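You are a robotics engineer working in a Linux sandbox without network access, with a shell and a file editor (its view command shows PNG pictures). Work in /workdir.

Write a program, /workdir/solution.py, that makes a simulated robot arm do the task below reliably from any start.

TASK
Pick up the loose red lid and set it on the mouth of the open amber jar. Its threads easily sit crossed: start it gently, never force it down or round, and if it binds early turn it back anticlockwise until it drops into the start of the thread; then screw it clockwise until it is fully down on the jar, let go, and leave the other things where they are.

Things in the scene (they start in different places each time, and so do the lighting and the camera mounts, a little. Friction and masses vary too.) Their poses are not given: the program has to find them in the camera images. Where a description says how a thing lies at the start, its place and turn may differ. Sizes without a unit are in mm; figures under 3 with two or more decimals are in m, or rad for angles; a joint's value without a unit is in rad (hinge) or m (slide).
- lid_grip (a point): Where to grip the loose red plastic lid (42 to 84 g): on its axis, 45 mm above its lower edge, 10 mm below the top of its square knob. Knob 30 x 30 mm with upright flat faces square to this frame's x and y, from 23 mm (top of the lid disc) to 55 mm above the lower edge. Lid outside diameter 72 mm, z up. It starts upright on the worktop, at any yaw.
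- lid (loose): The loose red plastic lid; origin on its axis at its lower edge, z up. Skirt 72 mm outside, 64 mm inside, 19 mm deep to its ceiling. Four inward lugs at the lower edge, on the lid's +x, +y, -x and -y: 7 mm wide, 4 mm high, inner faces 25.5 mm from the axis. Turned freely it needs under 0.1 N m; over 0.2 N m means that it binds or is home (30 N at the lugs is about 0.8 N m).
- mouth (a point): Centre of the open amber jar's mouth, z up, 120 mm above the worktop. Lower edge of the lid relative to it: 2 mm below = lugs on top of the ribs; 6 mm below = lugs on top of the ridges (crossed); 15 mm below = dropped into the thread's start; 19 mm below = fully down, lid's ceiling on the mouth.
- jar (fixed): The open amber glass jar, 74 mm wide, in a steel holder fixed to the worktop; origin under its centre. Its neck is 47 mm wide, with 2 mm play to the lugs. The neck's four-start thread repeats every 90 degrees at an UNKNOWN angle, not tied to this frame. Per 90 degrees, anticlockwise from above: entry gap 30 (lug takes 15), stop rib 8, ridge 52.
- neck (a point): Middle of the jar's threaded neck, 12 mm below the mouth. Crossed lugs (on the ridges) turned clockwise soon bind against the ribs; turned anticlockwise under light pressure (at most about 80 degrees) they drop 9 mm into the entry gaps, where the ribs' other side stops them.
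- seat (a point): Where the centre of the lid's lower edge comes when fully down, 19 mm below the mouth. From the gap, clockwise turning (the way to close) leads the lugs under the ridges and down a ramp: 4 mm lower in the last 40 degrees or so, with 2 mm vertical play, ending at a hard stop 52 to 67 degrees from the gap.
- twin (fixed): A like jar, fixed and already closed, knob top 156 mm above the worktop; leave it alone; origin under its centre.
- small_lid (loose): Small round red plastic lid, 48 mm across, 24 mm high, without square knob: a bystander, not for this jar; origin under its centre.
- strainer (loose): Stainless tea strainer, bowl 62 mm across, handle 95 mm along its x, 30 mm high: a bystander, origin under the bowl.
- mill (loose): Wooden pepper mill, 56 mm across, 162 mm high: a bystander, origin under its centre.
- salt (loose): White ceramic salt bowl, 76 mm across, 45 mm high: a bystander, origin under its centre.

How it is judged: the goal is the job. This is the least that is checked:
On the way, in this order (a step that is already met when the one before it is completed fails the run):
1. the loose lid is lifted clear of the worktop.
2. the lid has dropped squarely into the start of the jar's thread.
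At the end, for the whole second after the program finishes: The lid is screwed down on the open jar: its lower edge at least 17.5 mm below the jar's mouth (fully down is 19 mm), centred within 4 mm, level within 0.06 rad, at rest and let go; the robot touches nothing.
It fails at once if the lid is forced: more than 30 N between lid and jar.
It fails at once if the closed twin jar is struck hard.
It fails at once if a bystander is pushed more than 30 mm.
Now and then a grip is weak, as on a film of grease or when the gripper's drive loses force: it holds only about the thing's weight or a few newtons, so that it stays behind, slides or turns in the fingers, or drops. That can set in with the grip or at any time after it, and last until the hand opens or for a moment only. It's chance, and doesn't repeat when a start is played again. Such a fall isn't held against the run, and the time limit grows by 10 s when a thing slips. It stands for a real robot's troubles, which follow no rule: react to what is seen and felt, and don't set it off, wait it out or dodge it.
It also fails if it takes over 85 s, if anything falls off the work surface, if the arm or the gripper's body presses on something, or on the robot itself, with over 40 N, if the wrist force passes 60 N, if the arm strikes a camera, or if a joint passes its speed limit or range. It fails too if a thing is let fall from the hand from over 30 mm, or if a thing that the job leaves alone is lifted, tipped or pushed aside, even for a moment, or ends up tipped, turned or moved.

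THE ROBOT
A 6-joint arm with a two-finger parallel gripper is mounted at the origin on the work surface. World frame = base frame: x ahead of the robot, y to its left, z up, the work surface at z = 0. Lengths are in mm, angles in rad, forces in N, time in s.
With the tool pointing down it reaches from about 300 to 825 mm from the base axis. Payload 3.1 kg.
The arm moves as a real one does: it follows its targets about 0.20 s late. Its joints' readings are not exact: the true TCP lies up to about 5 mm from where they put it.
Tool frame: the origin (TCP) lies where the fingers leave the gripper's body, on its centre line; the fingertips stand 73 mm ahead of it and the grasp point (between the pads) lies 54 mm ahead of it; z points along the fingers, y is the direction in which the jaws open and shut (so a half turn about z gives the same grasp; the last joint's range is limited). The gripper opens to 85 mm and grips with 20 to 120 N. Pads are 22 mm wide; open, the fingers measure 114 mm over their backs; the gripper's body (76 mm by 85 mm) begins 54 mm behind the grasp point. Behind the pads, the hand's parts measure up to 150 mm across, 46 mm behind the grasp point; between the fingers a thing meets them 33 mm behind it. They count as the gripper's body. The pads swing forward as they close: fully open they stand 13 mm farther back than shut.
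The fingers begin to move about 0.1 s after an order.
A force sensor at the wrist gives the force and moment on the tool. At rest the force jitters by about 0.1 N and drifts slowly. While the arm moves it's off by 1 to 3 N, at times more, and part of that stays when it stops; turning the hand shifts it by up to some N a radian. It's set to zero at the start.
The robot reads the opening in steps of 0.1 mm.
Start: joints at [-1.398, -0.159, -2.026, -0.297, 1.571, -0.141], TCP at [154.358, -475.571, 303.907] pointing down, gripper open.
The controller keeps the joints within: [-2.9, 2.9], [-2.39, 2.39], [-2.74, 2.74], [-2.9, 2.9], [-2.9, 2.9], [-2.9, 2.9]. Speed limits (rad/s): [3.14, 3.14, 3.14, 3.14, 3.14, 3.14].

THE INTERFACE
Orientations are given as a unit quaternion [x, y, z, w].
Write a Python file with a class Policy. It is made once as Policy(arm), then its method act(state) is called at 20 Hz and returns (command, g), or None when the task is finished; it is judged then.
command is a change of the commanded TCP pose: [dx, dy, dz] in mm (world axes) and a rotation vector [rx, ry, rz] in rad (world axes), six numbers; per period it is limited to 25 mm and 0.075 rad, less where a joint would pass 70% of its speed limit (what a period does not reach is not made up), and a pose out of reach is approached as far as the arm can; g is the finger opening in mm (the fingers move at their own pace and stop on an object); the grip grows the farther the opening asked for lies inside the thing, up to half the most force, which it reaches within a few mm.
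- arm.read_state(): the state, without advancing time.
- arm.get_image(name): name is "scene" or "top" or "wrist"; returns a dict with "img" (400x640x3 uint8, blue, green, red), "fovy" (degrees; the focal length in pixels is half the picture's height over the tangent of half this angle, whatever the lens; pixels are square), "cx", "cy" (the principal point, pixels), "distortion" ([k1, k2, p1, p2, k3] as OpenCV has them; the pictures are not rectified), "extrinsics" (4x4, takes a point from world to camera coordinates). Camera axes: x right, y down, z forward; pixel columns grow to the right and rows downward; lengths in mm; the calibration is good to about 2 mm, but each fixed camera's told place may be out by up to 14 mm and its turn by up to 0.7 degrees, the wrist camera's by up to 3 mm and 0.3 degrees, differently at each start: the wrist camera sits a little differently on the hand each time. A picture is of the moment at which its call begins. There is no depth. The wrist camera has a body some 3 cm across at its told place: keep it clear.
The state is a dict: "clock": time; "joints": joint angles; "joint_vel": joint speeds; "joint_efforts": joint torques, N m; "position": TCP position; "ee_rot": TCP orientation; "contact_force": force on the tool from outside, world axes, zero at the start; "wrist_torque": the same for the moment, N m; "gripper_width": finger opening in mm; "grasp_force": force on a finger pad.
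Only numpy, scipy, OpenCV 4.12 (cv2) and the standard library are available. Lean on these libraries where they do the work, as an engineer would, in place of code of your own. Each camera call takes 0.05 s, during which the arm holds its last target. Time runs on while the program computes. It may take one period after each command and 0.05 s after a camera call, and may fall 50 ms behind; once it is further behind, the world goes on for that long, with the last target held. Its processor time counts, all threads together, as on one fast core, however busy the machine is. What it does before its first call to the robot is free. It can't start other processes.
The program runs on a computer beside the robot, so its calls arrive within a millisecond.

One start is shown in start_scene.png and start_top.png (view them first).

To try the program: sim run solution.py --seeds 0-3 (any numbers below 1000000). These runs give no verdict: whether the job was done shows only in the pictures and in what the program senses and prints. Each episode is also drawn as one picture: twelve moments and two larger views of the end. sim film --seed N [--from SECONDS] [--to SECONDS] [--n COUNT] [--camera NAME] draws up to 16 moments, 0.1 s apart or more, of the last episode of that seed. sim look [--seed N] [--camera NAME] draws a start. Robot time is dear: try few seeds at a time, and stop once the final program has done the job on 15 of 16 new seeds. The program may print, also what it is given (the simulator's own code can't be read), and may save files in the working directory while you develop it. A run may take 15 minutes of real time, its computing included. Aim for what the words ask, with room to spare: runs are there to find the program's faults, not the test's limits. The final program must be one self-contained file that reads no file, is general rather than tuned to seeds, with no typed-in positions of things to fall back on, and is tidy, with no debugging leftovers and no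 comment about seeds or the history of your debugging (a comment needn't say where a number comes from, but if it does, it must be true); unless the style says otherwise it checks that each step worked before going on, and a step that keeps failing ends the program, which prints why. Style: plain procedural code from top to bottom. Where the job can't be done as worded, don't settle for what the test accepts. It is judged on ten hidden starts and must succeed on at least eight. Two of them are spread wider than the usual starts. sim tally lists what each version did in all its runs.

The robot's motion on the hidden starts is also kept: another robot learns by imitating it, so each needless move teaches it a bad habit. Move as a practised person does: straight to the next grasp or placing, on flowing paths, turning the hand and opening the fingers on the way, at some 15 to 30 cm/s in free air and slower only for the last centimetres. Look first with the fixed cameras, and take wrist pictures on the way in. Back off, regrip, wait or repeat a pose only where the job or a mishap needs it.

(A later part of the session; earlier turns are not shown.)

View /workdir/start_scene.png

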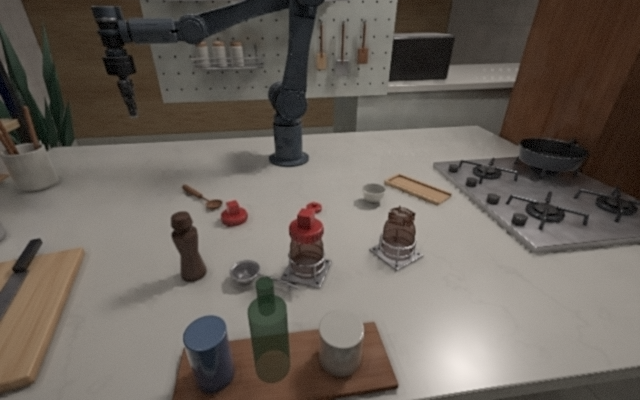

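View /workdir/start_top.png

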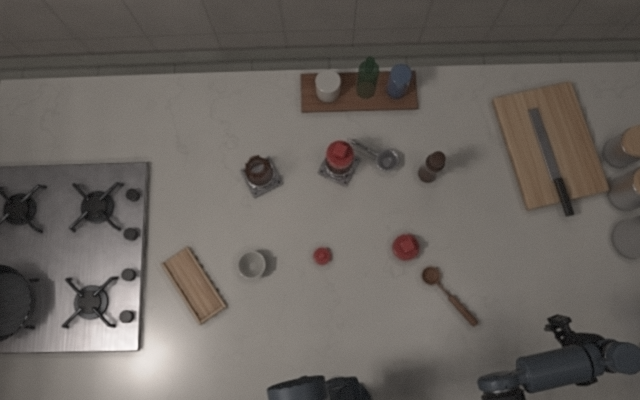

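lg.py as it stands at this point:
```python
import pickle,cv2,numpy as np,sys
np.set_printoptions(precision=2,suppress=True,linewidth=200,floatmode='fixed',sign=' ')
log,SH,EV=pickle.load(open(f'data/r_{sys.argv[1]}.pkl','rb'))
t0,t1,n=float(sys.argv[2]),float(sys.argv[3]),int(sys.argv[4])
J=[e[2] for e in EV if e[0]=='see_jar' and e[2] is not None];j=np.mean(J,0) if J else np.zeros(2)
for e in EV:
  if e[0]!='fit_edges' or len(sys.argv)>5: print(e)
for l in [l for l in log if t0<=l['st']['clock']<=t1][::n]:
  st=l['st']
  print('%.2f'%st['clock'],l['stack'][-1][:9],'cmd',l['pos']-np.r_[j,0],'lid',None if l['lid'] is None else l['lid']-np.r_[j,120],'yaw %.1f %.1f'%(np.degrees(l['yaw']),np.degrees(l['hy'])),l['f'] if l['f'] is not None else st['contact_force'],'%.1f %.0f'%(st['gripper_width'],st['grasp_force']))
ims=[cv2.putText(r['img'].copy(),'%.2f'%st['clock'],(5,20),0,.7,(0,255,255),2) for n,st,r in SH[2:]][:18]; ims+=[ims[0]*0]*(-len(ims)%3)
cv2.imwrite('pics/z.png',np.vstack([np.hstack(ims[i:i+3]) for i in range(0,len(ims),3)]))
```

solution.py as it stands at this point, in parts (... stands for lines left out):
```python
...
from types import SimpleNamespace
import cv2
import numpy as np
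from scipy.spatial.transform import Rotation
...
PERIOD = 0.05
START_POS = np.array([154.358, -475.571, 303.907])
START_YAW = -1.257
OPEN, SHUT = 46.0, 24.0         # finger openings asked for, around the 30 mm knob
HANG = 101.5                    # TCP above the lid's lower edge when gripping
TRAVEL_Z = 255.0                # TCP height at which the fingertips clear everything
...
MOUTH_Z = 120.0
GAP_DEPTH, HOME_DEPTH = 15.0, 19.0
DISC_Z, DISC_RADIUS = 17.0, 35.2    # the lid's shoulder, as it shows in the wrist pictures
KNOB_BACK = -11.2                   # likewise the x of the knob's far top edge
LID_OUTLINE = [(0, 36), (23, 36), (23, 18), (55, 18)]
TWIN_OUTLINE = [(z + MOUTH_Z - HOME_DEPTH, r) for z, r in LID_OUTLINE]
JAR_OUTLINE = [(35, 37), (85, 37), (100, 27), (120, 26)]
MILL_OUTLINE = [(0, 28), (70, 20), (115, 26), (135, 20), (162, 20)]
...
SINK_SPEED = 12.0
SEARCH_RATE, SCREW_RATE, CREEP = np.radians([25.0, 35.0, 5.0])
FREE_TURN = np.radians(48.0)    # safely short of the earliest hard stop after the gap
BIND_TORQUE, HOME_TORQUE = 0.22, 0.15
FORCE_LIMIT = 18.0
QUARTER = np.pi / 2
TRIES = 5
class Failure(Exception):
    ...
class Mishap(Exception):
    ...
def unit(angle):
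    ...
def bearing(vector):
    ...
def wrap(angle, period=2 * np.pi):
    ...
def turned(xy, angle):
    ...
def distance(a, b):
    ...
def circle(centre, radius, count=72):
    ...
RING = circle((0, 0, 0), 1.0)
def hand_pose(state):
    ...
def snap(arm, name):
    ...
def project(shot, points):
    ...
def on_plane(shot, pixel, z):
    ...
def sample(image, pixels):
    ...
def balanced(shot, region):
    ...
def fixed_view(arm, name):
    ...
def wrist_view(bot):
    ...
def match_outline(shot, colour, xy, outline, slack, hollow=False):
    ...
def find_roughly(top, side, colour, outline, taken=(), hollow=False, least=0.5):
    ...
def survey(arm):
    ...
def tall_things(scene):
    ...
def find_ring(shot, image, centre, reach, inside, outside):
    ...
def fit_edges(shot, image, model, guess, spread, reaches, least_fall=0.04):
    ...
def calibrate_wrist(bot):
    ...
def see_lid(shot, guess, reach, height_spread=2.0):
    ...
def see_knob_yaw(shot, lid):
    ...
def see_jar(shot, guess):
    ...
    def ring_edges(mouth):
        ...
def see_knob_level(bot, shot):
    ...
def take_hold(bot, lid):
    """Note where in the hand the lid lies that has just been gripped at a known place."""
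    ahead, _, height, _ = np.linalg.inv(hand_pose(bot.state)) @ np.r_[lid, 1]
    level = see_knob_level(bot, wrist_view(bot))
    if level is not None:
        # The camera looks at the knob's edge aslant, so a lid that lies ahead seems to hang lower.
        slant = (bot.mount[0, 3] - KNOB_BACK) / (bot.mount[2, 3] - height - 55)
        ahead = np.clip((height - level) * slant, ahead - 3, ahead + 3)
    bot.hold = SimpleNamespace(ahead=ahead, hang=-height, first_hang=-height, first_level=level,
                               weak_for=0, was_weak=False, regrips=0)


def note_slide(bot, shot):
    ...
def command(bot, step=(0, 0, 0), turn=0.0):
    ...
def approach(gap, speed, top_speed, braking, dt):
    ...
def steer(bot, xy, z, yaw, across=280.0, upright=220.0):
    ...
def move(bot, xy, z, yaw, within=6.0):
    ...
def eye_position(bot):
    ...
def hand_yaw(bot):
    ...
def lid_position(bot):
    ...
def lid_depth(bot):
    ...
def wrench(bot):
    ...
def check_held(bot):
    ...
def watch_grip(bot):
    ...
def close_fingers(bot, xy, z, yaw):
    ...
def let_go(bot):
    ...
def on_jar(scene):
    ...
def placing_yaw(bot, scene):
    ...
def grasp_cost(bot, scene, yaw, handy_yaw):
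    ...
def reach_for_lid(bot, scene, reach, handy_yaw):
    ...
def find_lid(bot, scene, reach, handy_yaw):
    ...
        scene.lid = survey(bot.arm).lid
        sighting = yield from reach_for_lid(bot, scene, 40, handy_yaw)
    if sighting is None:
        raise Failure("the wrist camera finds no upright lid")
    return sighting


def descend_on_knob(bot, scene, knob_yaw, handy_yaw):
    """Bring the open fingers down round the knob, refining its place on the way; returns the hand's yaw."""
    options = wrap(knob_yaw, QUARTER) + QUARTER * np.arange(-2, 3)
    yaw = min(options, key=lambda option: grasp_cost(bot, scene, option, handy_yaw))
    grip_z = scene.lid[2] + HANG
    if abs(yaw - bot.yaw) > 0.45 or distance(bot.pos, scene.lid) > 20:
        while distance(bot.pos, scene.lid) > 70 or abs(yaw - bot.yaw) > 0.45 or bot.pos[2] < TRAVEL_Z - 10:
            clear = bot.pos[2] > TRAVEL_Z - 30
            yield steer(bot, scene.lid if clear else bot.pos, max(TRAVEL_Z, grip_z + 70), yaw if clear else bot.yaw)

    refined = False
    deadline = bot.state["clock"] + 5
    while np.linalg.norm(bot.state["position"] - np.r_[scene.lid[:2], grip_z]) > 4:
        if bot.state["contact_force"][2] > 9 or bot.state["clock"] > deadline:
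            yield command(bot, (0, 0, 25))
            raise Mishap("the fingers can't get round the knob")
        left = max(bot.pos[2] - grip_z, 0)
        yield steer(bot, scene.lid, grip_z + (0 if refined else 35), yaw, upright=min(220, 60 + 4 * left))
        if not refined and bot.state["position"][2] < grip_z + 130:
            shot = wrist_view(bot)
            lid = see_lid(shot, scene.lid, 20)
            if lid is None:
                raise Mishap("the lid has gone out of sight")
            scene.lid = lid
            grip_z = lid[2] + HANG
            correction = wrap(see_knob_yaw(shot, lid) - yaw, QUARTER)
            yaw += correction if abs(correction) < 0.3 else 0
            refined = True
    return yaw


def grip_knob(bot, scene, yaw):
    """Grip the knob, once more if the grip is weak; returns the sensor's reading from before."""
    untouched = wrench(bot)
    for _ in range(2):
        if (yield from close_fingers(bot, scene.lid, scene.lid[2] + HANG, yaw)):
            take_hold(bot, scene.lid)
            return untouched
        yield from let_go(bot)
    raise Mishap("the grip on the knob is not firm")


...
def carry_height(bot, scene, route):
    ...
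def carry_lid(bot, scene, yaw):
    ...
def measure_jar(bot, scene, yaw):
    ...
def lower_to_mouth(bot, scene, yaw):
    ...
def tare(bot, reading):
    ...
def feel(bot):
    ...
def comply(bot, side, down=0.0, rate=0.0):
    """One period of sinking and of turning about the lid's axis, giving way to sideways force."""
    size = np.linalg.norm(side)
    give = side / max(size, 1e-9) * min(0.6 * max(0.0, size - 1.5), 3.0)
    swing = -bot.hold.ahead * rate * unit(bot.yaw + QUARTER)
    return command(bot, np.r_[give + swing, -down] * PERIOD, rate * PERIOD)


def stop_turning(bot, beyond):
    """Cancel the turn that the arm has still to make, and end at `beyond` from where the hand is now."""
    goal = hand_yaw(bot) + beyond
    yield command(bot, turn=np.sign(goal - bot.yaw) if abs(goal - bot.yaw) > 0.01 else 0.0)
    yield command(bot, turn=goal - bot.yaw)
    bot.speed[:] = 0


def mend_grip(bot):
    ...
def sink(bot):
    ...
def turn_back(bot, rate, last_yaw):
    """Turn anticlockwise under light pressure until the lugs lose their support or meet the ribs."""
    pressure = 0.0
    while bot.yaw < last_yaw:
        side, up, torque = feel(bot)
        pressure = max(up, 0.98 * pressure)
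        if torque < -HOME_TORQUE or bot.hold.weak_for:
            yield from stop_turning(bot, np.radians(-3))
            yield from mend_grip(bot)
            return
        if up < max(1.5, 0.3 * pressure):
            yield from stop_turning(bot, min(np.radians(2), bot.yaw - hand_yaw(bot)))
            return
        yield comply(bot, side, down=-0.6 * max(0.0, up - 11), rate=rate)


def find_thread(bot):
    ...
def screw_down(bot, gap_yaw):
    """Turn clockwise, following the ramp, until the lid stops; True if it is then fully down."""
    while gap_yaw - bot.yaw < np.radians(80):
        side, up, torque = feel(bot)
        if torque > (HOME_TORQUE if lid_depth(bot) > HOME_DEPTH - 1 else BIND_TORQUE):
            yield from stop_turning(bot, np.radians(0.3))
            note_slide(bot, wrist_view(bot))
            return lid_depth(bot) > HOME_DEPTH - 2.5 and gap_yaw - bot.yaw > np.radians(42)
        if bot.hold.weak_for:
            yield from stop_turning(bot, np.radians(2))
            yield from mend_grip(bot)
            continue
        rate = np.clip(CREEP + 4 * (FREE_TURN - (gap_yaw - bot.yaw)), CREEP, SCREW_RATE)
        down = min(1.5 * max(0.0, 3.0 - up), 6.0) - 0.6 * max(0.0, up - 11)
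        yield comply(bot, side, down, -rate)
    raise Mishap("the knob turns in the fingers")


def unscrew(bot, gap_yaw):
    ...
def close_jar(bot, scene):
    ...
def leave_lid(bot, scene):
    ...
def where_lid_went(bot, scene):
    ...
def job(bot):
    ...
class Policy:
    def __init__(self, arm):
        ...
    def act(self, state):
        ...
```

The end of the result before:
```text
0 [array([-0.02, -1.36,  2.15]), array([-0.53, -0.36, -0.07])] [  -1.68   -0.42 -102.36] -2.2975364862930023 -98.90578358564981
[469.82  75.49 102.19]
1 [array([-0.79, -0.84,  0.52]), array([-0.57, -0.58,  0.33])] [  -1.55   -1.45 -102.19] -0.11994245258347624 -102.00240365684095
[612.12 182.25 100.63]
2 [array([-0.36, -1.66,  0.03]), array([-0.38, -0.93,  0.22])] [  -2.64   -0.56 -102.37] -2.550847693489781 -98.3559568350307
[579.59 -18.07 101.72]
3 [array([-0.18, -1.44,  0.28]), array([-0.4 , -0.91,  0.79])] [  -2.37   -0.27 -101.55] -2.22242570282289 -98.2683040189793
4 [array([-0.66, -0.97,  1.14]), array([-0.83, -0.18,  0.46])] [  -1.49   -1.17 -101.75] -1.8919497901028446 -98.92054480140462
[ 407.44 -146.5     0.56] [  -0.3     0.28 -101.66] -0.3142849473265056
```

```bash
cd /workdir; sed -i 's/ahead = np.clip((height - level) \* slant, ahead - 3, ahead + 3)/ahead += np.clip(0.5 * ((height - level) * slant - ahead), -2, 2)/' solution.py; cat solution.py dbg.py > t.py; sim run t.py --seeds 5-10
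```

```text
seed 5: ran (18.35 s)
  peaks (forces smoothed over 0.04 s; joint_speed as a share of its limit): {'wrist_N': 12.47, 'joint_speed': 0.25}
  printed:
    done: the lid is screwed down
    r_8 side 5.9 up -1.7..12.9 tq -0.10..0.22 sum 21.5 depth 19.4 ahead -1.9 top -0.0 final [581.1 -17.9 101.8]
    reach_for 0.0 d0.0 y-72 | descend_o 1.8 d0.0 y22 | grip_knob 3.0 d0.0 y40 | carry_lid 3.3 d120.0 y40 | measure_j 4.9 d-26.3 y54 | lower_to_ 5.3 d-24.2 y55 | sink 6.2 d-2.9 y55 | turn_back 6.8 d2.6 y55 | sink 8.0 d4.5 y78 | turn_back 8.6 d6.5 y78 | sink 10.9 d9.9 y130 | screw_dow 12.1 d15.4 y131 | let_go 16.0 d19.5 y73 | leave_lid 16.2 d20.2 y73 | job 17.0 d-39.9 y73
seed 6: ran (19.01 s, 0.06 s of it while the program computed)
  peaks (forces smoothed over 0.04 s; joint_speed as a share of its limit): {'wrist_N': 11.08, 'joint_speed': 0.29}
  printed:
    done: the lid is screwed down
    r_7 side 5.4 up -1.2..11.8 tq -0.06..0.28 sum 23.6 depth 19.7 ahead -1.5 top 0.1 final [522.  282.1 101. ]
    reach_for 0.0 d0.0 y-72 | descend_o 2.1 d0.0 y25 | grip_knob 3.4 d0.0 y54 | carry_lid 3.8 d119.9 y54 | measure_j 5.6 d-62.3 y70 | lower_to_ 6.0 d-44.1 y71 | sink 7.1 d-2.8 y71 | turn_back 7.5 d2.8 y71 | sink 8.7 d4.8 y95 | turn_back 9.4 d6.7 y95 | sink 11.8 d9.7 y149 | screw_dow 12.9 d15.6 y149 | let_go 16.7 d19.6 y92 | leave_lid 16.9 d20.4 y92 | job 17.7 d-40.5 y92
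seed 7: ran (14.55 s)
  peaks (forces smoothed over 0.04 s; joint_speed as a share of its limit): {'wrist_N': 11.55, 'joint_speed': 0.41}
  printed:
    done: the lid is screwed down
    r_6 side 6.4 up -0.2..10.3 tq -0.02..0.20 sum 24.1 depth 19.6 ahead -1.1 top -0.3 final [460.8  32.7 101.6]
    reach_for 0.0 d0.0 y-72 | descend_o 1.4 d0.0 y3 | grip_knob 2.7 d0.0 y-8 | carry_lid 3.0 d120.3 y-8 | measure_j 4.3 d-24.7 y34 | lower_to_ 4.6 d-22.0 y49 | sink 5.7 d-1.8 y56 | turn_back 6.5 d6.9 y56 | sink 7.5 d8.0 y76 | screw_dow 8.7 d15.9 y76 | let_go 12.2 d19.9 y21 | leave_lid 12.4 d21.3 y21 | job 13.2 d-40.4 y21
seed 8: ran (17.6 s)
  peaks (forces smoothed over 0.04 s; joint_speed as a share of its limit): {'wrist_N': 11.07, 'joint_speed': 0.4}
  printed:
    done: the lid is screwed down
    r_9 side 6.2 up -0.5..9.8 tq -0.03..0.23 sum 24.6 depth 19.3 ahead -0.6 top -0.5 final [469.6 228.4 100.8]
    reach_for 0.0 d0.0 y-72 | descend_o 1.8 d0.0 y-52 | grip_knob 3.5 d0.0 y14 | carry_lid 3.9 d120.5 y14 | measure_j 5.9 d-47.9 y75 | lower_to_ 6.3 d-22.3 y77 | sink 7.3 d-2.1 y77 | turn_back 8.1 d6.9 y77 | sink 10.3 d8.4 y126 | screw_dow 11.4 d15.8 y127 | let_go 15.2 d19.9 y69 | leave_lid 15.4 d21.5 y70 | job 16.2 d-40.2 y70
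seed 9: ran (12.4 s)
  peaks (forces smoothed over 0.04 s; joint_speed as a share of its limit): {'wrist_N': 7.57, 'joint_speed': 0.31}
  printed:
    done: the lid is screwed down
    r_10 side 2.2 up -0.7..8.1 tq -0.02..0.19 sum 17.4 depth 19.8 ahead -1.2 top 0.3 final [534.7  -4.4 101.2]
    reach_for 0.0 d0.0 y-72 | descend_o 1.4 d0.0 y-3 | grip_knob 2.6 d0.0 y-8 | carry_lid 3.0 d119.7 y-8 | measure_j 4.0 d-16.0 y15 | lower_to_ 4.3 d-22.3 y26 | sink 5.5 d-2.6 y26 | screw_dow 7.0 d15.5 y26 | let_go 10.0 d19.5 y-27 | leave_lid 10.2 d21.3 y-27 | job 11.1 d-40.9 y-27
seed 10: ran (17.95 s)
  peaks (forces smoothed over 0.04 s; joint_speed as a share of its limit): {'wrist_N': 7.55, 'joint_speed': 0.31}
  printed:
    done: the lid is screwed down
    r_11 side 3.7 up -0.8..8.2 tq -0.10..0.29 sum 20.4 depth 20.0 ahead -1.7 top 0.2 final [659.4 269.4 100.6]
    reach_for 0.0 d0.0 y-72 | descend_o 1.1 d0.0 y-15 | grip_knob 2.6 d0.0 y38 | carry_lid 3.0 d119.8 y38 | measure_j 5.4 d-61.2 y49 | lower_to_ 5.8 d-27.9 y49 | sink 6.8 d-2.9 y49 | turn_back 7.5 d2.9 y49 | sink 8.2 d4.8 y62 | turn_back 8.7 d6.9 y63 | sink 10.9 d9.5 y113 | screw_dow 12.2 d15.8 y114 | let_go 15.6 d19.9 y58 | leave_lid 15.8 d21.3 y58 | job 16.6 d-39.5 y58
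seed 5 drawn, picture: /workdir/pics/film_35_5.png
seed 6 drawn, picture: /workdir/pics/film_35_6.png
seed 7 drawn, picture: /workdir/pics/film_35_7.png
seed 8 drawn, picture: /workdir/pics/film_35_8.png
seed 9 drawn, picture: /workdir/pics/film_35_9.png
seed 10 drawn, picture: /workdir/pics/film_35_10.png
6 run
```

```bash
cd /workdir; python3 lg.py 8 7.6 16.2 3 | grep -v see_| cut -c 1-150; python3 lg.py 6 8.3 12.4 2 | grep -v see_| cut -c 1-150;  python3 lg.py 9 13.5 15.4 2 | grep -v see_| cut -c 1-150
```

```text
7.60 turn_back cmd [   0.43    1.85  219.05] lid [ 1.57 -0.51 -2.60] yaw 76.5 70.2 [ 0.10 -0.03  5.50 -0.02] 28.7 64
7.75 turn_back cmd [   0.31    1.88  219.05] lid [ 1.45 -0.52 -2.89] yaw 80.2 73.9 [ 0.94  0.04  4.90 -0.02] 28.7 64
7.90 stop_turn cmd [   0.27    1.88  219.05] lid [ 0.02 -0.35 -4.91] yaw 78.4 77.7 [ 0.08  0.22 -0.67  0.00] 28.7 63
8.05 sink cmd [   0.27    1.88  217.25] lid [ 0.16 -0.34 -4.71] yaw 78.4 78.4 [ 0.31  0.10 -0.07  0.01] 28.7 63
8.20 sink cmd [   0.27    1.88  215.45] lid [-0.36  0.21 -5.33] yaw 78.4 78.4 [-0.06  0.19 -0.10 -0.01] 28.7 63
8.35 sink cmd [   0.27    1.88  213.65] lid [-0.44  0.26 -5.69] yaw 78.4 78.4 [ 0.12  0.17  0.03  0.01] 28.7 63
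8.50 sink cmd [   0.27    1.88  215.21] lid [ 0.33  0.15 -6.49] yaw 78.4 78.4 [-1.13  0.26  4.96  0.01] 28.7 64
8.70 turn_back cmd [   0.15    1.91  215.21] lid [ 0.65  0.16 -6.47] yaw 82.2 78.6 [ 0.23  0.39  4.68 -0.00] 28.7 64
8.85 turn_back cmd [   0.02    1.92  215.21] lid [ 0.74  0.70 -6.47] yaw 85.9 80.7 [ 0.13  0.53  4.66 -0.02] 28.7 64
9.00 turn_back cmd [ -0.10   1.93 215.21] lid [ 0.85  1.14 -6.46] yaw 89.7 84.0 [-0.17  0.13  4.64 -0.00] 28.7 64
9.15 turn_back cmd [ -0.23   1.92 215.21] lid [ 0.97  1.12 -6.46] yaw 93.4 87.6 [ 0.02  0.19  4.95 -0.02] 28.7 64
9.30 turn_back cmd [ -0.36   1.91 215.21] lid [ 1.07  1.13 -6.47] yaw 97.2 91.3 [ 0.17  0.12  5.74 -0.03] 28.7 64
9.45 turn_back cmd [ -0.48   1.90 215.21] lid [ 1.12  1.16 -6.49] yaw 100.9 95.1 [-0.19  0.45  6.91 -0.04] 28.7 64
9.60 turn_back cmd [ -0.60   1.87 215.21] lid [ 1.20  1.18 -6.51] yaw 104.7 98.8 [ 0.05 -0.04  8.23 -0.03] 28.7 64
9.75 turn_back cmd [ -0.72   1.84 215.21] lid [ 1.29  1.21 -6.52] yaw 108.4 102.6 [ 0.24  0.05  8.63 -0.04] 28.7 64
9.90 turn_back cmd [ -0.84   1.79 215.21] lid [ 1.36  1.25 -6.54] yaw 112.2 106.3 [-0.38  0.66  9.66 -0.04] 28.7 64
10.05 turn_back cmd [ -0.96   1.74 215.22] lid [ 1.40  1.25 -6.56] yaw 115.9 110.1 [-1.72  0.07 11.55 -0.07] 28.7 64
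10.20 turn_back cmd [ -1.12   1.69 215.32] lid [ 1.44  1.16 -6.59] yaw 119.7 113.8 [-2.06  0.06 12.21 -0.07] 28.7 64
10.35 turn_back cmd [ -1.29   1.62 215.45] lid [ 1.49  1.00 -6.62] yaw 123.4 117.5 [-2.14  0.03 12.83 -0.10] 28.7 65
10.50 turn_back cmd [ -1.41   1.54 215.61] lid [ 1.54  0.84 -6.68] yaw 127.2 121.2 [-1.30  0.16 12.87 -0.08] 28.7 65
10.65 turn_back cmd [ -1.51   1.47 215.72] lid [ 1.52  0.88 -6.86] yaw 130.9 124.9 [-0.81 -0.03 11.71 -0.08] 28.7 65
10.80 stop_turn cmd [ -1.57   1.41 215.73] lid [ 0.97  0.94 -7.75] yaw 129.2 128.6 [ 0.63 -0.10  1.31 -0.04] 28.7 63
10.95 sink cmd [ -1.57   1.41 214.53] lid [-0.66  1.14 -9.85] yaw 130.6 130.5 [ 0.03  0.21  0.44 -0.03] 28.7 63
11.10 sink cmd [ -1.57   1.41 212.73] lid [ -0.86   1.16 -10.20] yaw 130.6 130.7 [-0.02  0.25 -0.66 -0.04] 28.7 63
11.25 sink cmd [ -1.57   1.41 210.93] lid [ -1.48   1.26 -10.85] yaw 130.6 130.7 [ 0.01  0.16 -0.16 -0.03] 28.7 63
11.40 sink cmd [ -1.57   1.41 209.13] lid [ -0.75   0.63 -10.53] yaw 130.6 130.7 [-0.02  0.16 -0.18 -0.04] 28.7 63
11.55 sink cmd [ -1.57   1.41 207.33] lid [ -0.14  -0.06 -10.35] yaw 130.6 130.6 [-0.03  0.06 -0.01 -0.05] 28.7 63
11.70 sink cmd [ -1.57   1.41 205.71] lid [ -0.10  -0.30 -12.37] yaw 130.6 130.6 [-0.04  0.18  0.25 -0.03] 28.7 63
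11.85 sink cmd [ -1.57   1.41 204.45] lid [ -0.28  -0.35 -15.11] yaw 130.6 130.6 [-0.06 -0.07  0.22 -0.03] 28.7 63
12.00 sink cmd [ -1.57   1.41 205.54] lid [  0.77  -0.35 -15.42] yaw 130.6 130.6 [-1.23  0.02  6.96 -0.02] 28.7 64
12.20 screw_dow cmd [ -1.43   1.52 205.54] lid [  0.97  -0.28 -15.42] yaw 125.4 130.6 [-1.20 -0.23  7.25 -0.02] 28.7 64
12.35 screw_dow cmd [ -1.29   1.62 205.54] lid [  0.89  -0.57 -15.43] yaw 120.1 127.8 [-0.97 -0.12  7.32 -0.01] 28.7 64
12.50 screw_dow cmd [ -1.13   1.70 205.54] lid [  0.79  -0.82 -15.43] yaw 114.9 123.2 [-0.12  0.06  6.57 -0.02] 28.7 64
12.65 screw_dow cmd [ -0.97   1.77 205.54] lid [  0.64  -0.88 -15.43] yaw 109.6 118.2 [ 0.01 -0.21  6.24 -0.01] 28.7 64
12.80 screw_dow cmd [ -0.80   1.82 205.54] lid [  0.45  -1.00 -15.47] yaw 104.4 112.9 [ 0.18 -0.16  6.16  0.01] 28.7 64
12.95 screw_dow cmd [ -0.63   1.86 205.54] lid [  0.23  -1.59 -15.73] yaw 99.1 107.7 [ 0.63 -0.29  6.63 -0.00] 28.7 64
13.10 screw_dow cmd [ -0.46   1.89 205.54] lid [ -0.17  -1.43 -16.34] yaw 93.9 102.4 [-0.07  1.02  5.00 -0.02] 28.7 64
13.25 screw_dow cmd [ -0.28   1.89 205.54] lid [ -0.52  -0.97 -17.04] yaw 88.6 97.2 [-0.01  0.84  3.32  0.00] 28.7 63
13.40 screw_dow cmd [ -0.16   1.89 205.44] lid [ -0.89  -0.98 -17.62] yaw 85.1 92.0 [-0.15  0.50  2.35 -0.00] 28.7 63
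13.55 screw_dow cmd [ -0.10   1.88 205.22] lid [ -1.19  -0.97 -18.10] yaw 83.3 87.6 [-0.17 -0.04  1.98  0.00] 28.7 63
13.70 screw_dow cmd [ -0.07   1.88 204.85] lid [ -1.36  -0.93 -18.46] yaw 82.3 84.8 [ 0.06  0.17  1.20 -0.00] 28.7 63
13.85 screw_dow cmd [ -0.05   1.87 204.65] lid [ -1.43  -0.92 -18.75] yaw 81.6 83.1 [ 0.10  0.13  2.55  0.00] 28.7 63
14.00 screw_dow cmd [ -0.02   1.87 204.64] lid [ -1.45  -0.93 -18.93] yaw 80.8 82.1 [ 0.28  0.12  3.73  0.00] 28.7 63
14.15 screw_dow cmd [   0.00    1.87  204.41] lid [ -1.18  -0.96 -18.97] yaw 80.1 81.2 [-0.26  0.19  1.57 -0.00] 28.7 63
14.30 screw_dow cmd [   0.03    1.86  203.87] lid [ -0.98  -1.01 -18.96] yaw 79.3 80.4 [ 0.08 -0.03  0.36  0.01] 28.7 63
14.45 screw_dow cmd [   0.05    1.86  203.25] lid [ -0.90  -0.35 -19.15] yaw 78.6 79.8 [ 0.04  0.03  0.37 -0.00] 28.7 63
14.60 screw_dow cmd [   0.08    1.85  202.82] lid [ -0.86  -0.03 -19.40] yaw 77.8 79.0 [ 0.07 -0.10  1.39 -0.00] 28.7 63
14.75 screw_dow cmd [   0.10    1.85  202.69] lid [ -0.54   0.06 -19.43] yaw 77.1 78.3 [-0.45  0.16  2.40  0.01] 28.7 63
14.90 screw_dow cmd [   0.12    1.84  202.61] lid [ -0.17   0.02 -19.43] yaw 76.3 77.5 [-0.58 -0.12  2.58  0.01] 28.7 63
15.05 screw_dow cmd [   0.15    1.83  202.59] lid [  0.03  -0.03 -19.42] yaw 75.6 76.8 [-0.63  0.07  3.15  0.02] 28.7 63
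15.20 screw_dow cmd [   0.17    1.83  202.59] lid [  0.12  -0.06 -19.42] yaw 74.8 76.0 [-0.83 -0.19  3.29  0.02] 28.7 63
15.35 screw_dow cmd [   0.20    1.82  202.59] lid [  0.14  -0.10 -19.42] yaw 74.1 75.3 [-0.40 -0.23  3.37  0.01] 28.7 63
15.50 screw_dow cmd [   0.22    1.81  202.59] lid [  0.15  -0.15 -19.41] yaw 73.3 74.5 [-0.56 -0.37  3.88  0.02] 28.7 63
15.65 screw_dow cmd [   0.24    1.81  202.59] lid [  0.10  -0.13 -19.42] yaw 72.6 73.8 [-1.53 -0.23  4.94  0.05] 28.7 64
15.80 screw_dow cmd [   0.19    1.80  202.59] lid [  0.07  -0.07 -19.44] yaw 71.8 73.4 [-2.86  0.10  5.87  0.10] 28.7 64
15.95 stop_turn cmd [   0.13    1.80  202.59] lid [ -0.03   0.00 -19.48] yaw 73.2 72.7 [-5.88  0.39  7.51  0.22] 28.7 64
16.15 let_go cmd [   0.13    1.80  202.59] lid [  0.07   0.08 -19.46] yaw 73.2 73.3 [-2.44  0.26  5.61  0.06] 28.7 64
8.30 sink cmd [   0.20    1.04  205.81] lid [ -0.22   0.18 -14.20] yaw 76.3 76.3 [ 0.04 -0.13 -0.02 -0.00] 28.9 63
8.40 sink cmd [   0.20    1.04  204.97] lid [ -0.16   0.18 -15.17] yaw 76.3 76.3 [ 0.02 -0.00  0.04  0.01] 28.9 63
8.50 sink cmd [   0.20    1.04  204.13] lid [  0.09   0.16 -15.80] yaw 76.3 76.3 [ 0.06 -0.13  1.21  0.01] 28.9 63
8.60 sink cmd [   0.20    1.04  205.65] lid [  0.75   0.14 -15.84] yaw 76.3 76.3 [-0.73  0.04  5.68  0.01] 28.9 64
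8.75 screw_dow cmd [   0.26    1.02  205.65] lid [  0.89   0.12 -15.86] yaw 72.8 76.3 [-0.79  0.04  6.22  0.00] 28.9 64
8.85 screw_dow cmd [   0.33    1.00  205.65] lid [  0.90   0.09 -15.84] yaw 69.3 75.7 [ 0.12 -0.05  5.69  0.02] 28.9 64
8.95 screw_dow cmd [   0.39    0.97  205.65] lid [  0.87   0.10 -15.84] yaw 65.8 73.5 [ 0.04 -0.13  5.89  0.01] 28.9 64
9.05 screw_dow cmd [   0.45    0.95  205.65] lid [  0.80   0.13 -15.85] yaw 62.3 70.6 [ 0.08  0.05  5.38  0.01] 28.9 64
9.15 screw_dow cmd [   0.51    0.91  205.65] lid [  0.73   0.16 -15.87] yaw 58.8 67.3 [ 0.55 -0.17  5.15  0.02] 28.9 64
9.25 screw_dow cmd [   0.56    0.88  205.65] lid [  0.65   0.19 -15.90] yaw 55.3 63.9 [-0.11 -0.01  4.48  0.02] 28.9 64
9.35 screw_dow cmd [   0.62    0.84  205.65] lid [  0.53   0.22 -15.98] yaw 51.8 60.4 [-0.00 -0.17  3.89  0.02] 28.9 63
9.45 screw_dow cmd [   0.67    0.80  205.59] lid [  0.36   0.27 -16.13] yaw 48.3 56.9 [-0.48  0.06  2.27  0.00] 28.9 63
9.55 screw_dow cmd [   0.72    0.75  205.34] lid [  0.17   0.32 -16.41] yaw 44.8 53.5 [ 0.49  0.48  1.16  0.00] 28.9 63
9.65 screw_dow cmd [   0.76    0.71  204.99] lid [ -0.03   0.37 -16.78] yaw 41.3 50.0 [-0.05  0.14  0.54 -0.00] 28.9 63
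9.75 screw_dow cmd [   0.80    0.66  204.56] lid [ -0.19   0.41 -17.13] yaw 37.8 46.5 [ 0.22 -0.05 -0.05 -0.01] 28.9 63
9.85 screw_dow cmd [   0.84    0.60  204.13] lid [ -0.34   0.46 -17.52] yaw 34.3 43.0 [ 0.42  0.23  0.18 -0.00] 28.9 63
9.95 screw_dow cmd [   0.87    0.56  203.74] lid [ -0.45   0.52 -17.94] yaw 31.7 39.5 [ 0.29 -0.44  0.53 -0.01] 28.9 63
10.05 screw_dow cmd [   0.89    0.54  203.30] lid [ -0.20   0.54 -18.09] yaw 30.0 36.2 [ 0.17  0.01  0.09 -0.00] 28.9 63
10.15 screw_dow cmd [   0.90    0.52  202.87] lid [ -0.44   0.61 -18.75] yaw 28.9 33.4 [-0.02 -0.27  0.18 -0.01] 28.9 63
10.25 screw_dow cmd [   0.90    0.51  202.47] lid [ -0.38   0.64 -19.09] yaw 28.2 31.4 [ 0.09  0.16  0.51 -0.01] 28.9 63
10.35 screw_dow cmd [   0.91    0.50  202.12] lid [ -0.24   0.64 -19.36] yaw 27.7 29.9 [-0.13 -0.01  0.54 -0.01] 28.9 63
10.45 screw_dow cmd [   0.91    0.49  201.89] lid [ -0.08   0.64 -19.55] yaw 27.2 28.9 [ 0.16 -0.16  1.46 -0.01] 28.9 63
10.55 screw_dow cmd [   0.92    0.48  201.74] lid [  0.07   0.62 -19.71] yaw 26.7 28.2 [-0.11 -0.32  2.31 -0.01] 28.9 63
10.65 screw_dow cmd [   0.92    0.47  201.69] lid [  0.17   0.60 -19.83] yaw 26.2 27.6 [-0.21 -0.01  2.93 -0.01] 28.9 63
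10.75 screw_dow cmd [   0.93    0.47  201.69] lid [  0.27   0.58 -19.88] yaw 25.7 27.0 [-0.53 -0.26  3.73 -0.01] 28.9 63
10.85 screw_dow cmd [   0.93    0.46  201.69] lid [  0.34   0.59 -19.88] yaw 25.2 26.5 [-0.61 -0.11  4.81  0.01] 28.9 64
10.95 screw_dow cmd [   0.93    0.45  201.69] lid [  0.36   0.61 -19.89] yaw 24.7 26.0 [-0.34 -0.29  5.26  0.01] 28.9 64
11.05 screw_dow cmd [   0.94    0.44  201.69] lid [  0.40   0.52 -19.90] yaw 24.2 25.5 [-0.35  0.64  5.98 -0.01] 28.9 64
11.15 screw_dow cmd [   0.94    0.43  201.69] lid [  0.40   0.37 -19.90] yaw 23.7 25.0 [-0.52  0.30  6.03 -0.00] 28.9 64
11.25 screw_dow cmd [   0.94    0.42  201.69] lid [  0.40   0.29 -19.90] yaw 23.2 24.5 [-0.67  0.09  6.29 -0.00] 28.9 64
11.35 screw_dow cmd [   0.95    0.41  201.69] lid [  0.40   0.24 -19.90] yaw 22.7 24.0 [-0.44 -0.10  6.26 -0.01] 28.9 64
11.45 screw_dow cmd [   0.95    0.40  201.69] lid [  0.41   0.21 -19.89] yaw 22.2 23.5 [-0.38 -0.27  6.23 -0.00] 28.9 64
11.55 screw_dow cmd [   0.96    0.40  201.69] lid [  0.40   0.19 -19.90] yaw 21.7 23.0 [-0.47 -0.38  6.29 -0.01] 28.9 64
11.65 screw_dow cmd [   0.96    0.39  201.69] lid [  0.40   0.18 -19.90] yaw 21.2 22.5 [-0.34 -0.16  6.22  0.01] 28.9 64
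11.75 screw_dow cmd [   0.96    0.38  201.69] lid [  0.40   0.17 -19.90] yaw 20.7 22.0 [-0.66 -0.45  6.45  0.00] 28.9 64
11.85 screw_dow cmd [   0.95    0.37  201.69] lid [  0.37   0.16 -19.91] yaw 20.2 21.5 [-2.02 -0.43  7.14  0.05] 28.9 64
11.95 screw_dow cmd [   0.87    0.35  201.69] lid [  0.34   0.14 -19.92] yaw 19.7 21.2 [-3.20 -0.36  8.19  0.08] 28.9 64
12.05 stop_turn cmd [   0.79    0.34  201.69] lid [  0.30   0.09 -19.92] yaw 23.8 20.7 [-5.49 -0.17  9.60  0.16] 28.9 64
12.15 let_go cmd [   0.79    0.34  201.69] lid [  0.29   0.06 -19.91] yaw 21.0 20.5 [-6.07 -0.25  9.99  0.14] 28.9 64
12.30 let_go cmd [   0.79    0.34  201.69] lid [  0.34   0.05 -19.92] yaw 21.0 21.1 [-2.83 -0.16  7.98  0.06] 28.9 64
12.40 move cmd [   0.79    0.34  204.19] lid [ -0.80  -0.03 -21.32] yaw 21.0 21.1 [-0.09  0.28  0.62  0.00] 42.1 0
13.50 screw_dow cmd [   0.05    0.51  202.11] lid [  0.08  -0.15 -19.60] yaw 75.8 77.0 [-0.01 -0.39  2.28 -0.02] 29.0 61
13.60 screw_dow cmd [   0.05    0.51  202.07] lid [  0.18  -0.18 -19.69] yaw 75.3 76.5 [-0.05 -0.26  2.85 -0.02] 29.0 61
13.70 screw_dow cmd [   0.06    0.51  202.07] lid [  0.24  -0.20 -19.77] yaw 74.8 76.0 [-0.23 -0.18  3.38 -0.02] 29.0 61
13.80 screw_dow cmd [   0.06    0.50  202.07] lid [  0.28  -0.20 -19.79] yaw 74.3 75.5 [-0.11 -0.18  4.09 -0.00] 29.0 61
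13.90 screw_dow cmd [   0.07    0.50  202.07] lid [  0.29  -0.18 -19.80] yaw 73.8 75.0 [-0.18 -0.31  4.56 -0.00] 29.0 61
14.00 screw_dow cmd [   0.07    0.50  202.07] lid [  0.28  -0.17 -19.83] yaw 73.3 74.5 [-0.20 -0.47  5.05  0.01] 29.0 61
14.10 screw_dow cmd [   0.08    0.50  202.07] lid [  0.27  -0.15 -19.84] yaw 72.8 74.0 [-0.40 -0.41  5.36 -0.01] 29.0 61
14.20 screw_dow cmd [   0.08    0.50  202.07] lid [  0.27  -0.13 -19.85] yaw 72.3 73.5 [-0.23 -0.75  5.78  0.00] 29.0 61
14.30 screw_dow cmd [   0.09    0.50  202.07] lid [  0.25  -0.11 -19.86] yaw 71.8 73.0 [-0.11 -0.56  5.89 -0.01] 29.0 61
14.40 screw_dow cmd [   0.09    0.49  202.07] lid [  0.25  -0.09 -19.85] yaw 71.3 72.5 [-0.01 -0.57  5.78 -0.00] 29.0 61
14.50 screw_dow cmd [   0.10    0.49  202.07] lid [  0.24  -0.09 -19.86] yaw 70.8 72.0 [-0.08 -0.52  5.80  0.00] 29.0 61
14.60 screw_dow cmd [   0.10    0.49  202.07] lid [  0.23  -0.08 -19.86] yaw 70.3 71.5 [-0.11 -0.45  5.90  0.00] 29.0 61
14.70 screw_dow cmd [   0.11    0.49  202.07] lid [  0.23  -0.12 -19.87] yaw 69.8 71.0 [-0.80 -0.96  6.28  0.03] 29.0 61
14.80 screw_dow cmd [   0.09    0.47  202.07] lid [  0.24  -0.23 -19.86] yaw 69.3 70.6 [-1.71 -1.27  6.91  0.05] 29.0 61
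14.90 screw_dow cmd [   0.02    0.43  202.07] lid [  0.26  -0.35 -19.86] yaw 68.8 70.2 [-2.76 -1.65  7.36  0.07] 29.0 61
15.00 screw_dow cmd [ -0.09   0.36 202.07] lid [  0.35  -0.62 -19.84] yaw 68.3 69.7 [-3.31 -1.94  8.27  0.08] 29.0 61
15.10 stop_turn cmd [ -0.16   0.32 202.07] lid [  0.35  -0.74 -19.85] yaw 72.4 69.3 [-4.50 -2.79  9.12  0.19] 29.0 61
15.20 let_go cmd [ -0.16   0.32 202.07] lid [  0.31  -0.78 -19.87] yaw 69.6 69.1 [-3.97 -2.61 10.02  0.15] 29.0 61
15.35 let_go cmd [ -0.16   0.32 202.07] lid [  0.34  -0.78 -19.87] yaw 69.6 69.6 [-2.18 -1.72  9.40  0.05] 29.0 61
```

```bash
cd /workdir; python3 - <<'E'
s=open('solution.py').read()
def rep(a,b):
    global s
    assert s.count(a)==1,(a,s.count(a));s=s.replace(a,b)
rep("down = min(1.5 * max(0.0, 3.0 - up), 6.0) - 0.6 * max(0.0, up - 11)","down = min(2.0 * max(0.0, 1.8 - up), 5.0) - ease(up)")
rep("down=-0.6 * max(0.0, up - 11)","down=-ease(up)")
rep("def stop_turning",'''def ease(up):
    """Speed at which to rise so that the pressure on the jar stays light."""
    return 0.6 * max(0.0, up - 8.5)


def stop_turning''')
rep('''    while np.linalg.norm(bot.state["position"] - np.r_[scene.lid[:2], grip_z]) > 4:''','''    while np.linalg.norm(bot.state["position"] - np.r_[grip_place(scene, yaw), grip_z]) > 4:''')
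rep("        yield steer(bot, scene.lid, grip_z + (0 if refined else 35), yaw, upright=min(220, 60 + 4 * left))","""        z = grip_z if refined else grip_z + 35
        yield steer(bot, grip_place(scene, yaw), z, yaw, upright=min(220, 60 + 4 * left))""")
rep("close_fingers(bot, scene.lid, scene.lid[2] + HANG, yaw)","close_fingers(bot, grip_place(scene, yaw), scene.lid[2] + HANG, yaw)")
rep("def descend_on_knob",'''def grip_place(scene, yaw):
    """Where to aim the hand: a little short, as it tends to settle ahead of its target."""
    return scene.lid[:2] - unit(yaw)


def descend_on_knob''')
open('solution.py','w').write(s)
E
cat > injA.py <<'E'
def inject(s,c,stack,st):
    m=s.mem;b=s.bot
    if 'sc' not in m: m['sc']=s.steps.gi_frame.f_locals['scene']
    d=distance(st['position'],m['sc'].jar)
    if 't' not in m and b.hold is not None and TRIG(stack,d,b): m['t']=st['clock'];print('inject at',st['clock'],st['position'].round())
    if 't' in m and 'over' not in m:
        if c[1]>33 or st['clock']-m['t']>DUR: m['over']=1
        else: return c[0],G
    return c
E
mk(){ (cat solution.py dbg.py injA.py; echo "TRIG=lambda stack,d,b: $2"; echo "G=$3;DUR=$4") > t$1.py; }
mk A "'carry_lid' in stack and b.state['position'][2]>225 and np.linalg.norm(b.speed[:2])>150" 31.5 0.3
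mk B "'screw_down' in stack and lid_depth(b)>16.3" 29.9 9
mk C "'lower_to_mouth' in stack and d<10" 31.5 0.3
mk D "'turn_back' in stack and hand_yaw(b)<b.yaw-.08" 29.9 9
sim run tA.py --seeds 11-13; sim run tB.py --seeds 11-11;sim run tC.py --seeds 12-13;sim run tD.py --seeds 10-10
```

```text
seed 11: ran (22.75 s)
  peaks (forces smoothed over 0.04 s; joint_speed as a share of its limit): {'wrist_N': 11.4, 'joint_speed': 0.34}
  printed:
    trying again: the lid has left the fingers
    inject at 6.15 [421. -43. 230.]
    trying again: the lid has left the fingers
    done: the lid is screwed down
    r_14 side 5.7 up -0.5..10.5 tq -0.16..0.31 sum 27.6 depth 17.8 ahead 2.0 top -3.3 final [534.8 312.2 100.8]
    reach_for 0.0 d0.0 y-72 | descend_o 1.4 d0.0 y6 | grip_knob 2.8 d0.0 y8 | carry_lid 3.1 d123.3 y8 | let_go 3.6 d102.4 y8 | reach_for 3.8 d0.0 y9 | descend_o 4.1 d0.0 y11 | grip_knob 4.9 d0.0 y10 | carry_lid 5.2 d119.6 y10 | let_go 6.7 d-60.5 y52 | reach_for 6.9 d0.0 y52 | descend_o 7.8 d0.0 y52 | grip_knob 9.1 d0.0 y54 | carry_lid 9.4 d121.3 y54 | measure_j 11.1 d-62.8 y58 | lower_to_ 11.4 d-46.5 y59 | sink 12.5 d0.5 y58 | turn_back 13.1 d6.0 y58 | sink 14.3 d7.1 y84 | screw_dow 15.5 d17.2 y84 | let_go 20.4 d21.1 y21 | leave_lid 20.6 d23.3 y22 | job 21.4 d-36.0 y22
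seed 12: ran (21.8 s)
  peaks (forces smoothed over 0.04 s; joint_speed as a share of its limit): {'wrist_N': 13.89, 'joint_speed': 0.51}
  printed:
    inject at 4.65 [ 547. -132.  230.]
    trying again: the lid has left the fingers
    the lid binds early: turning it back
    the lid binds early: turning it back
    the lid binds early: turning it back
    giving up: the lid keeps binding before it is down
    r_13 side 7.0 up -0.7..13.5 tq -0.24..0.55 sum 31.2 depth 13.8 ahead -0.6 top 0.4 final [558.1 -58.7   3.1]
    reach_for 0.0 d0.0 y-72 | descend_o 1.9 d0.0 y8 | grip_knob 3.4 d0.0 y50 | carry_lid 3.7 d119.6 y50 | measure_j 4.7 d-12.5 y42 | lower_to_ 5.2 d-23.9 y40 | let_go 5.2 d-24.3 y41 | reach_for 5.5 d0.0 y40 | descend_o 6.0 d0.0 y40 | grip_knob 7.3 d0.0 y56 | carry_lid 7.7 d116.8 y56 | measure_j 8.8 d-20.1 y42 | lower_to_ 9.1 d-21.8 y27 | sink 10.2 d-3.3 y22 | turn_back 10.6 d0.6 y22 | sink 11.1 d1.9 y28 | screw_dow 12.3 d13.2 y28 | unscrew 13.1 d13.8 y10 | sink 14.7 d13.7 y28 | screw_dow 14.8 d13.8 y28 | unscrew 15.6 d14.0 y12 | sink 16.9 d11.0 y27 | screw_dow 18.2 d13.6 y28 | unscrew 18.9 d13.9 y10 | job 20.5 d13.5 y27
seed 13: ran (17.55 s)
  peaks (forces smoothed over 0.04 s; joint_speed as a share of its limit): {'wrist_N': 8.3, 'joint_speed': 0.25}
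  printed:
    done: the lid is screwed down
    r_12 side 3.9 up -0.7..8.1 tq -0.03..0.16 sum 17.7 depth 19.6 ahead -0.7 top 1.3 final [530.8 -61.6 102.4]
    reach_for 0.0 d0.0 y-72 | descend_o 1.8 d0.0 y32 | grip_knob 3.0 d0.0 y62 | carry_lid 3.4 d118.7 y62 | measure_j 4.2 d6.1 y60 | lower_to_ 4.7 d-18.1 y51 | sink 5.6 d-3.5 y51 | turn_back 6.1 d1.3 y51 | sink 7.2 d2.5 y74 | turn_back 7.9 d5.3 y74 | sink 10.2 d6.9 y127 | screw_dow 11.4 d14.2 y128 | let_go 15.2 d18.2 y70 | leave_lid 15.4 d19.6 y71 | job 16.2 d-42.0 y71
seed 11 drawn, picture: /workdir/pics/film_38_11.png
seed 12 drawn, picture: /workdir/pics/film_38_12.png
seed 13 drawn, picture: /workdir/pics/film_38_13.png
3 run
seed 11: stopped at 82.25 s: the program stopped with an error, or used up its computing time (82.25 s)
  peaks (forces smoothed over 0.04 s; joint_speed as a share of its limit): {'wrist_N': 14.1, 'joint_speed': 0.34}
  printed:
    Traceback (most recent call last):
      File "/workdir/tB.py", line 913, in act
        _p.dump((s.log,_SH,_EV),open(f'/workdir/data/r_{k}.pkl','wb'))
        ~~~~~~~^^^^^^^^^^^^^^^^^^^^^^^^^^^^^^^^^^^^^^^^^^^^^^^^^^^^^^^
    OSError: [Errno 27] File too large
    inject at 10.45 [535. 313. 203.]
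    the grip is weak: taking the knob again
    the grip is weak: taking the knob again
    the grip is weak: taking the knob again
    the grip is weak: taking the knob again
    trying again: the grip stays weak
    the lid binds early: turning it back
    trying again: the lid doesn't drop into the thread
    trying again: the lid doesn't drop into the thread
    trying again: the lid doesn't drop into the thread
    trying again: the lid doesn't drop into the thread
    giving up: the lid is still not on after 5 tries
seed 11 drawn, picture: /workdir/pics/film_39_11.png
1 run
seed 12: ran (16.95 s)
  peaks (forces smoothed over 0.04 s; joint_speed as a share of its limit): {'wrist_N': 8.8, 'joint_speed': 0.35}
  printed:
    inject at 5.55 [610. -13. 234.]
    done: the lid is screwed down
    r_16 side 2.4 up -1.0..9.2 tq -0.07..0.30 sum 17.2 depth 19.1 ahead -0.5 top 0.4 final [613.5  -7.4 100.3]
    reach_for 0.0 d0.0 y-72 | descend_o 1.9 d0.0 y8 | grip_knob 3.4 d0.0 y50 | carry_lid 3.7 d119.6 y50 | measure_j 4.7 d-12.5 y42 | lower_to_ 5.1 d-23.4 y40 | sink 6.0 d2.3 y40 | turn_back 6.3 d1.7 y40 | sink 7.2 d3.5 y58 | turn_back 7.7 d6.1 y59 | sink 9.8 d8.2 y108 | screw_dow 11.0 d14.6 y108 | let_go 14.6 d18.8 y52 | leave_lid 14.8 d20.9 y52 | job 15.6 d-34.1 y52
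seed 13: ran (19.45 s)
  peaks (forces smoothed over 0.04 s; joint_speed as a share of its limit): {'wrist_N': 20.67, 'joint_speed': 0.45}
  printed:
    inject at 5.1 [529. -71. 237.]
    trying again: the lid is jammed
    trying again: the lid has gone out of sight
    trying again: the fingers can't get round the knob
    trying again: the fingers can't get round the knob
    done: the lid is screwed down
    r_17 side 8.0 up -1.3..9.6 tq -0.08..0.37 sum 20.4 depth 18.1 ahead 0.8 top 1.3 final [530.9 -62.9 101.4]
    reach_for 0.0 d0.0 y-72 | descend_o 1.8 d0.0 y32 | grip_knob 3.0 d0.0 y62 | carry_lid 3.4 d118.7 y62 | measure_j 4.2 d6.1 y60 | lower_to_ 4.7 d-18.1 y51 | sink 5.6 d-4.8 y51 | let_go 5.8 d-4.3 y51 | reach_for 6.0 d0.0 y51 | descend_o 6.6 d0.0 y51 | let_go 7.7 d0.0 y-7 | reach_for 7.8 d0.0 y-14 | descend_o 8.2 d0.0 y-25 | let_go 9.1 d0.0 y-2 | reach_for 9.1 d0.0 y-2 | descend_o 9.7 d0.0 y-2 | let_go 10.7 d0.0 y51 | reach_for 10.8 d0.0 y53 | descend_o 11.1 d0.0 y59 | grip_knob 12.4 d0.0 y38 | sink 12.8 d12.7 y38 | screw_dow 13.1 d12.9 y38 | let_go 17.1 d16.7 y-21 | leave_lid 17.4 d18.7 y-21 | job 18.1 d-40.4 y-20
seed 12 drawn, picture: /workdir/pics/film_41_12.png
seed 13 drawn, picture: /workdir/pics/film_41_13.png
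2 run
seed 10: ran (19.35 s)
  peaks (forces smoothed over 0.04 s; joint_speed as a share of its limit): {'wrist_N': 8.22, 'joint_speed': 0.31}
  printed:
    inject at 7.65 [661. 270. 220.]
    the grip is weak: taking the knob again
    done: the lid is screwed down
    r_18 side 4.4 up -1.1..8.0 tq -0.08..0.15 sum 17.5 depth 22.2 ahead -0.7 top 0.7 final [659.6 269.7 100.2]
    reach_for 0.0 d0.0 y-72 | descend_o 1.1 d0.0 y-15 | grip_knob 2.6 d0.0 y38 | carry_lid 3.0 d119.3 y38 | measure_j 5.4 d-61.2 y49 | lower_to_ 5.8 d-27.8 y49 | sink 6.8 d-3.5 y49 | turn_back 7.5 d2.4 y49 | let_go 7.9 d2.7 y54 | mend_grip 8.1 d3.8 y51 | sink 8.5 d4.4 y49 | turn_back 8.8 d4.4 y49 | sink 9.4 d5.6 y60 | turn_back 10.1 d8.4 y60 | sink 12.4 d10.7 y112 | screw_dow 13.6 d17.5 y112 | let_go 17.0 d21.3 y57 | leave_lid 17.2 d23.7 y57 | job 18.0 d-39.8 y57
seed 10 drawn, picture: /workdir/pics/film_42_10.png
1 run
```

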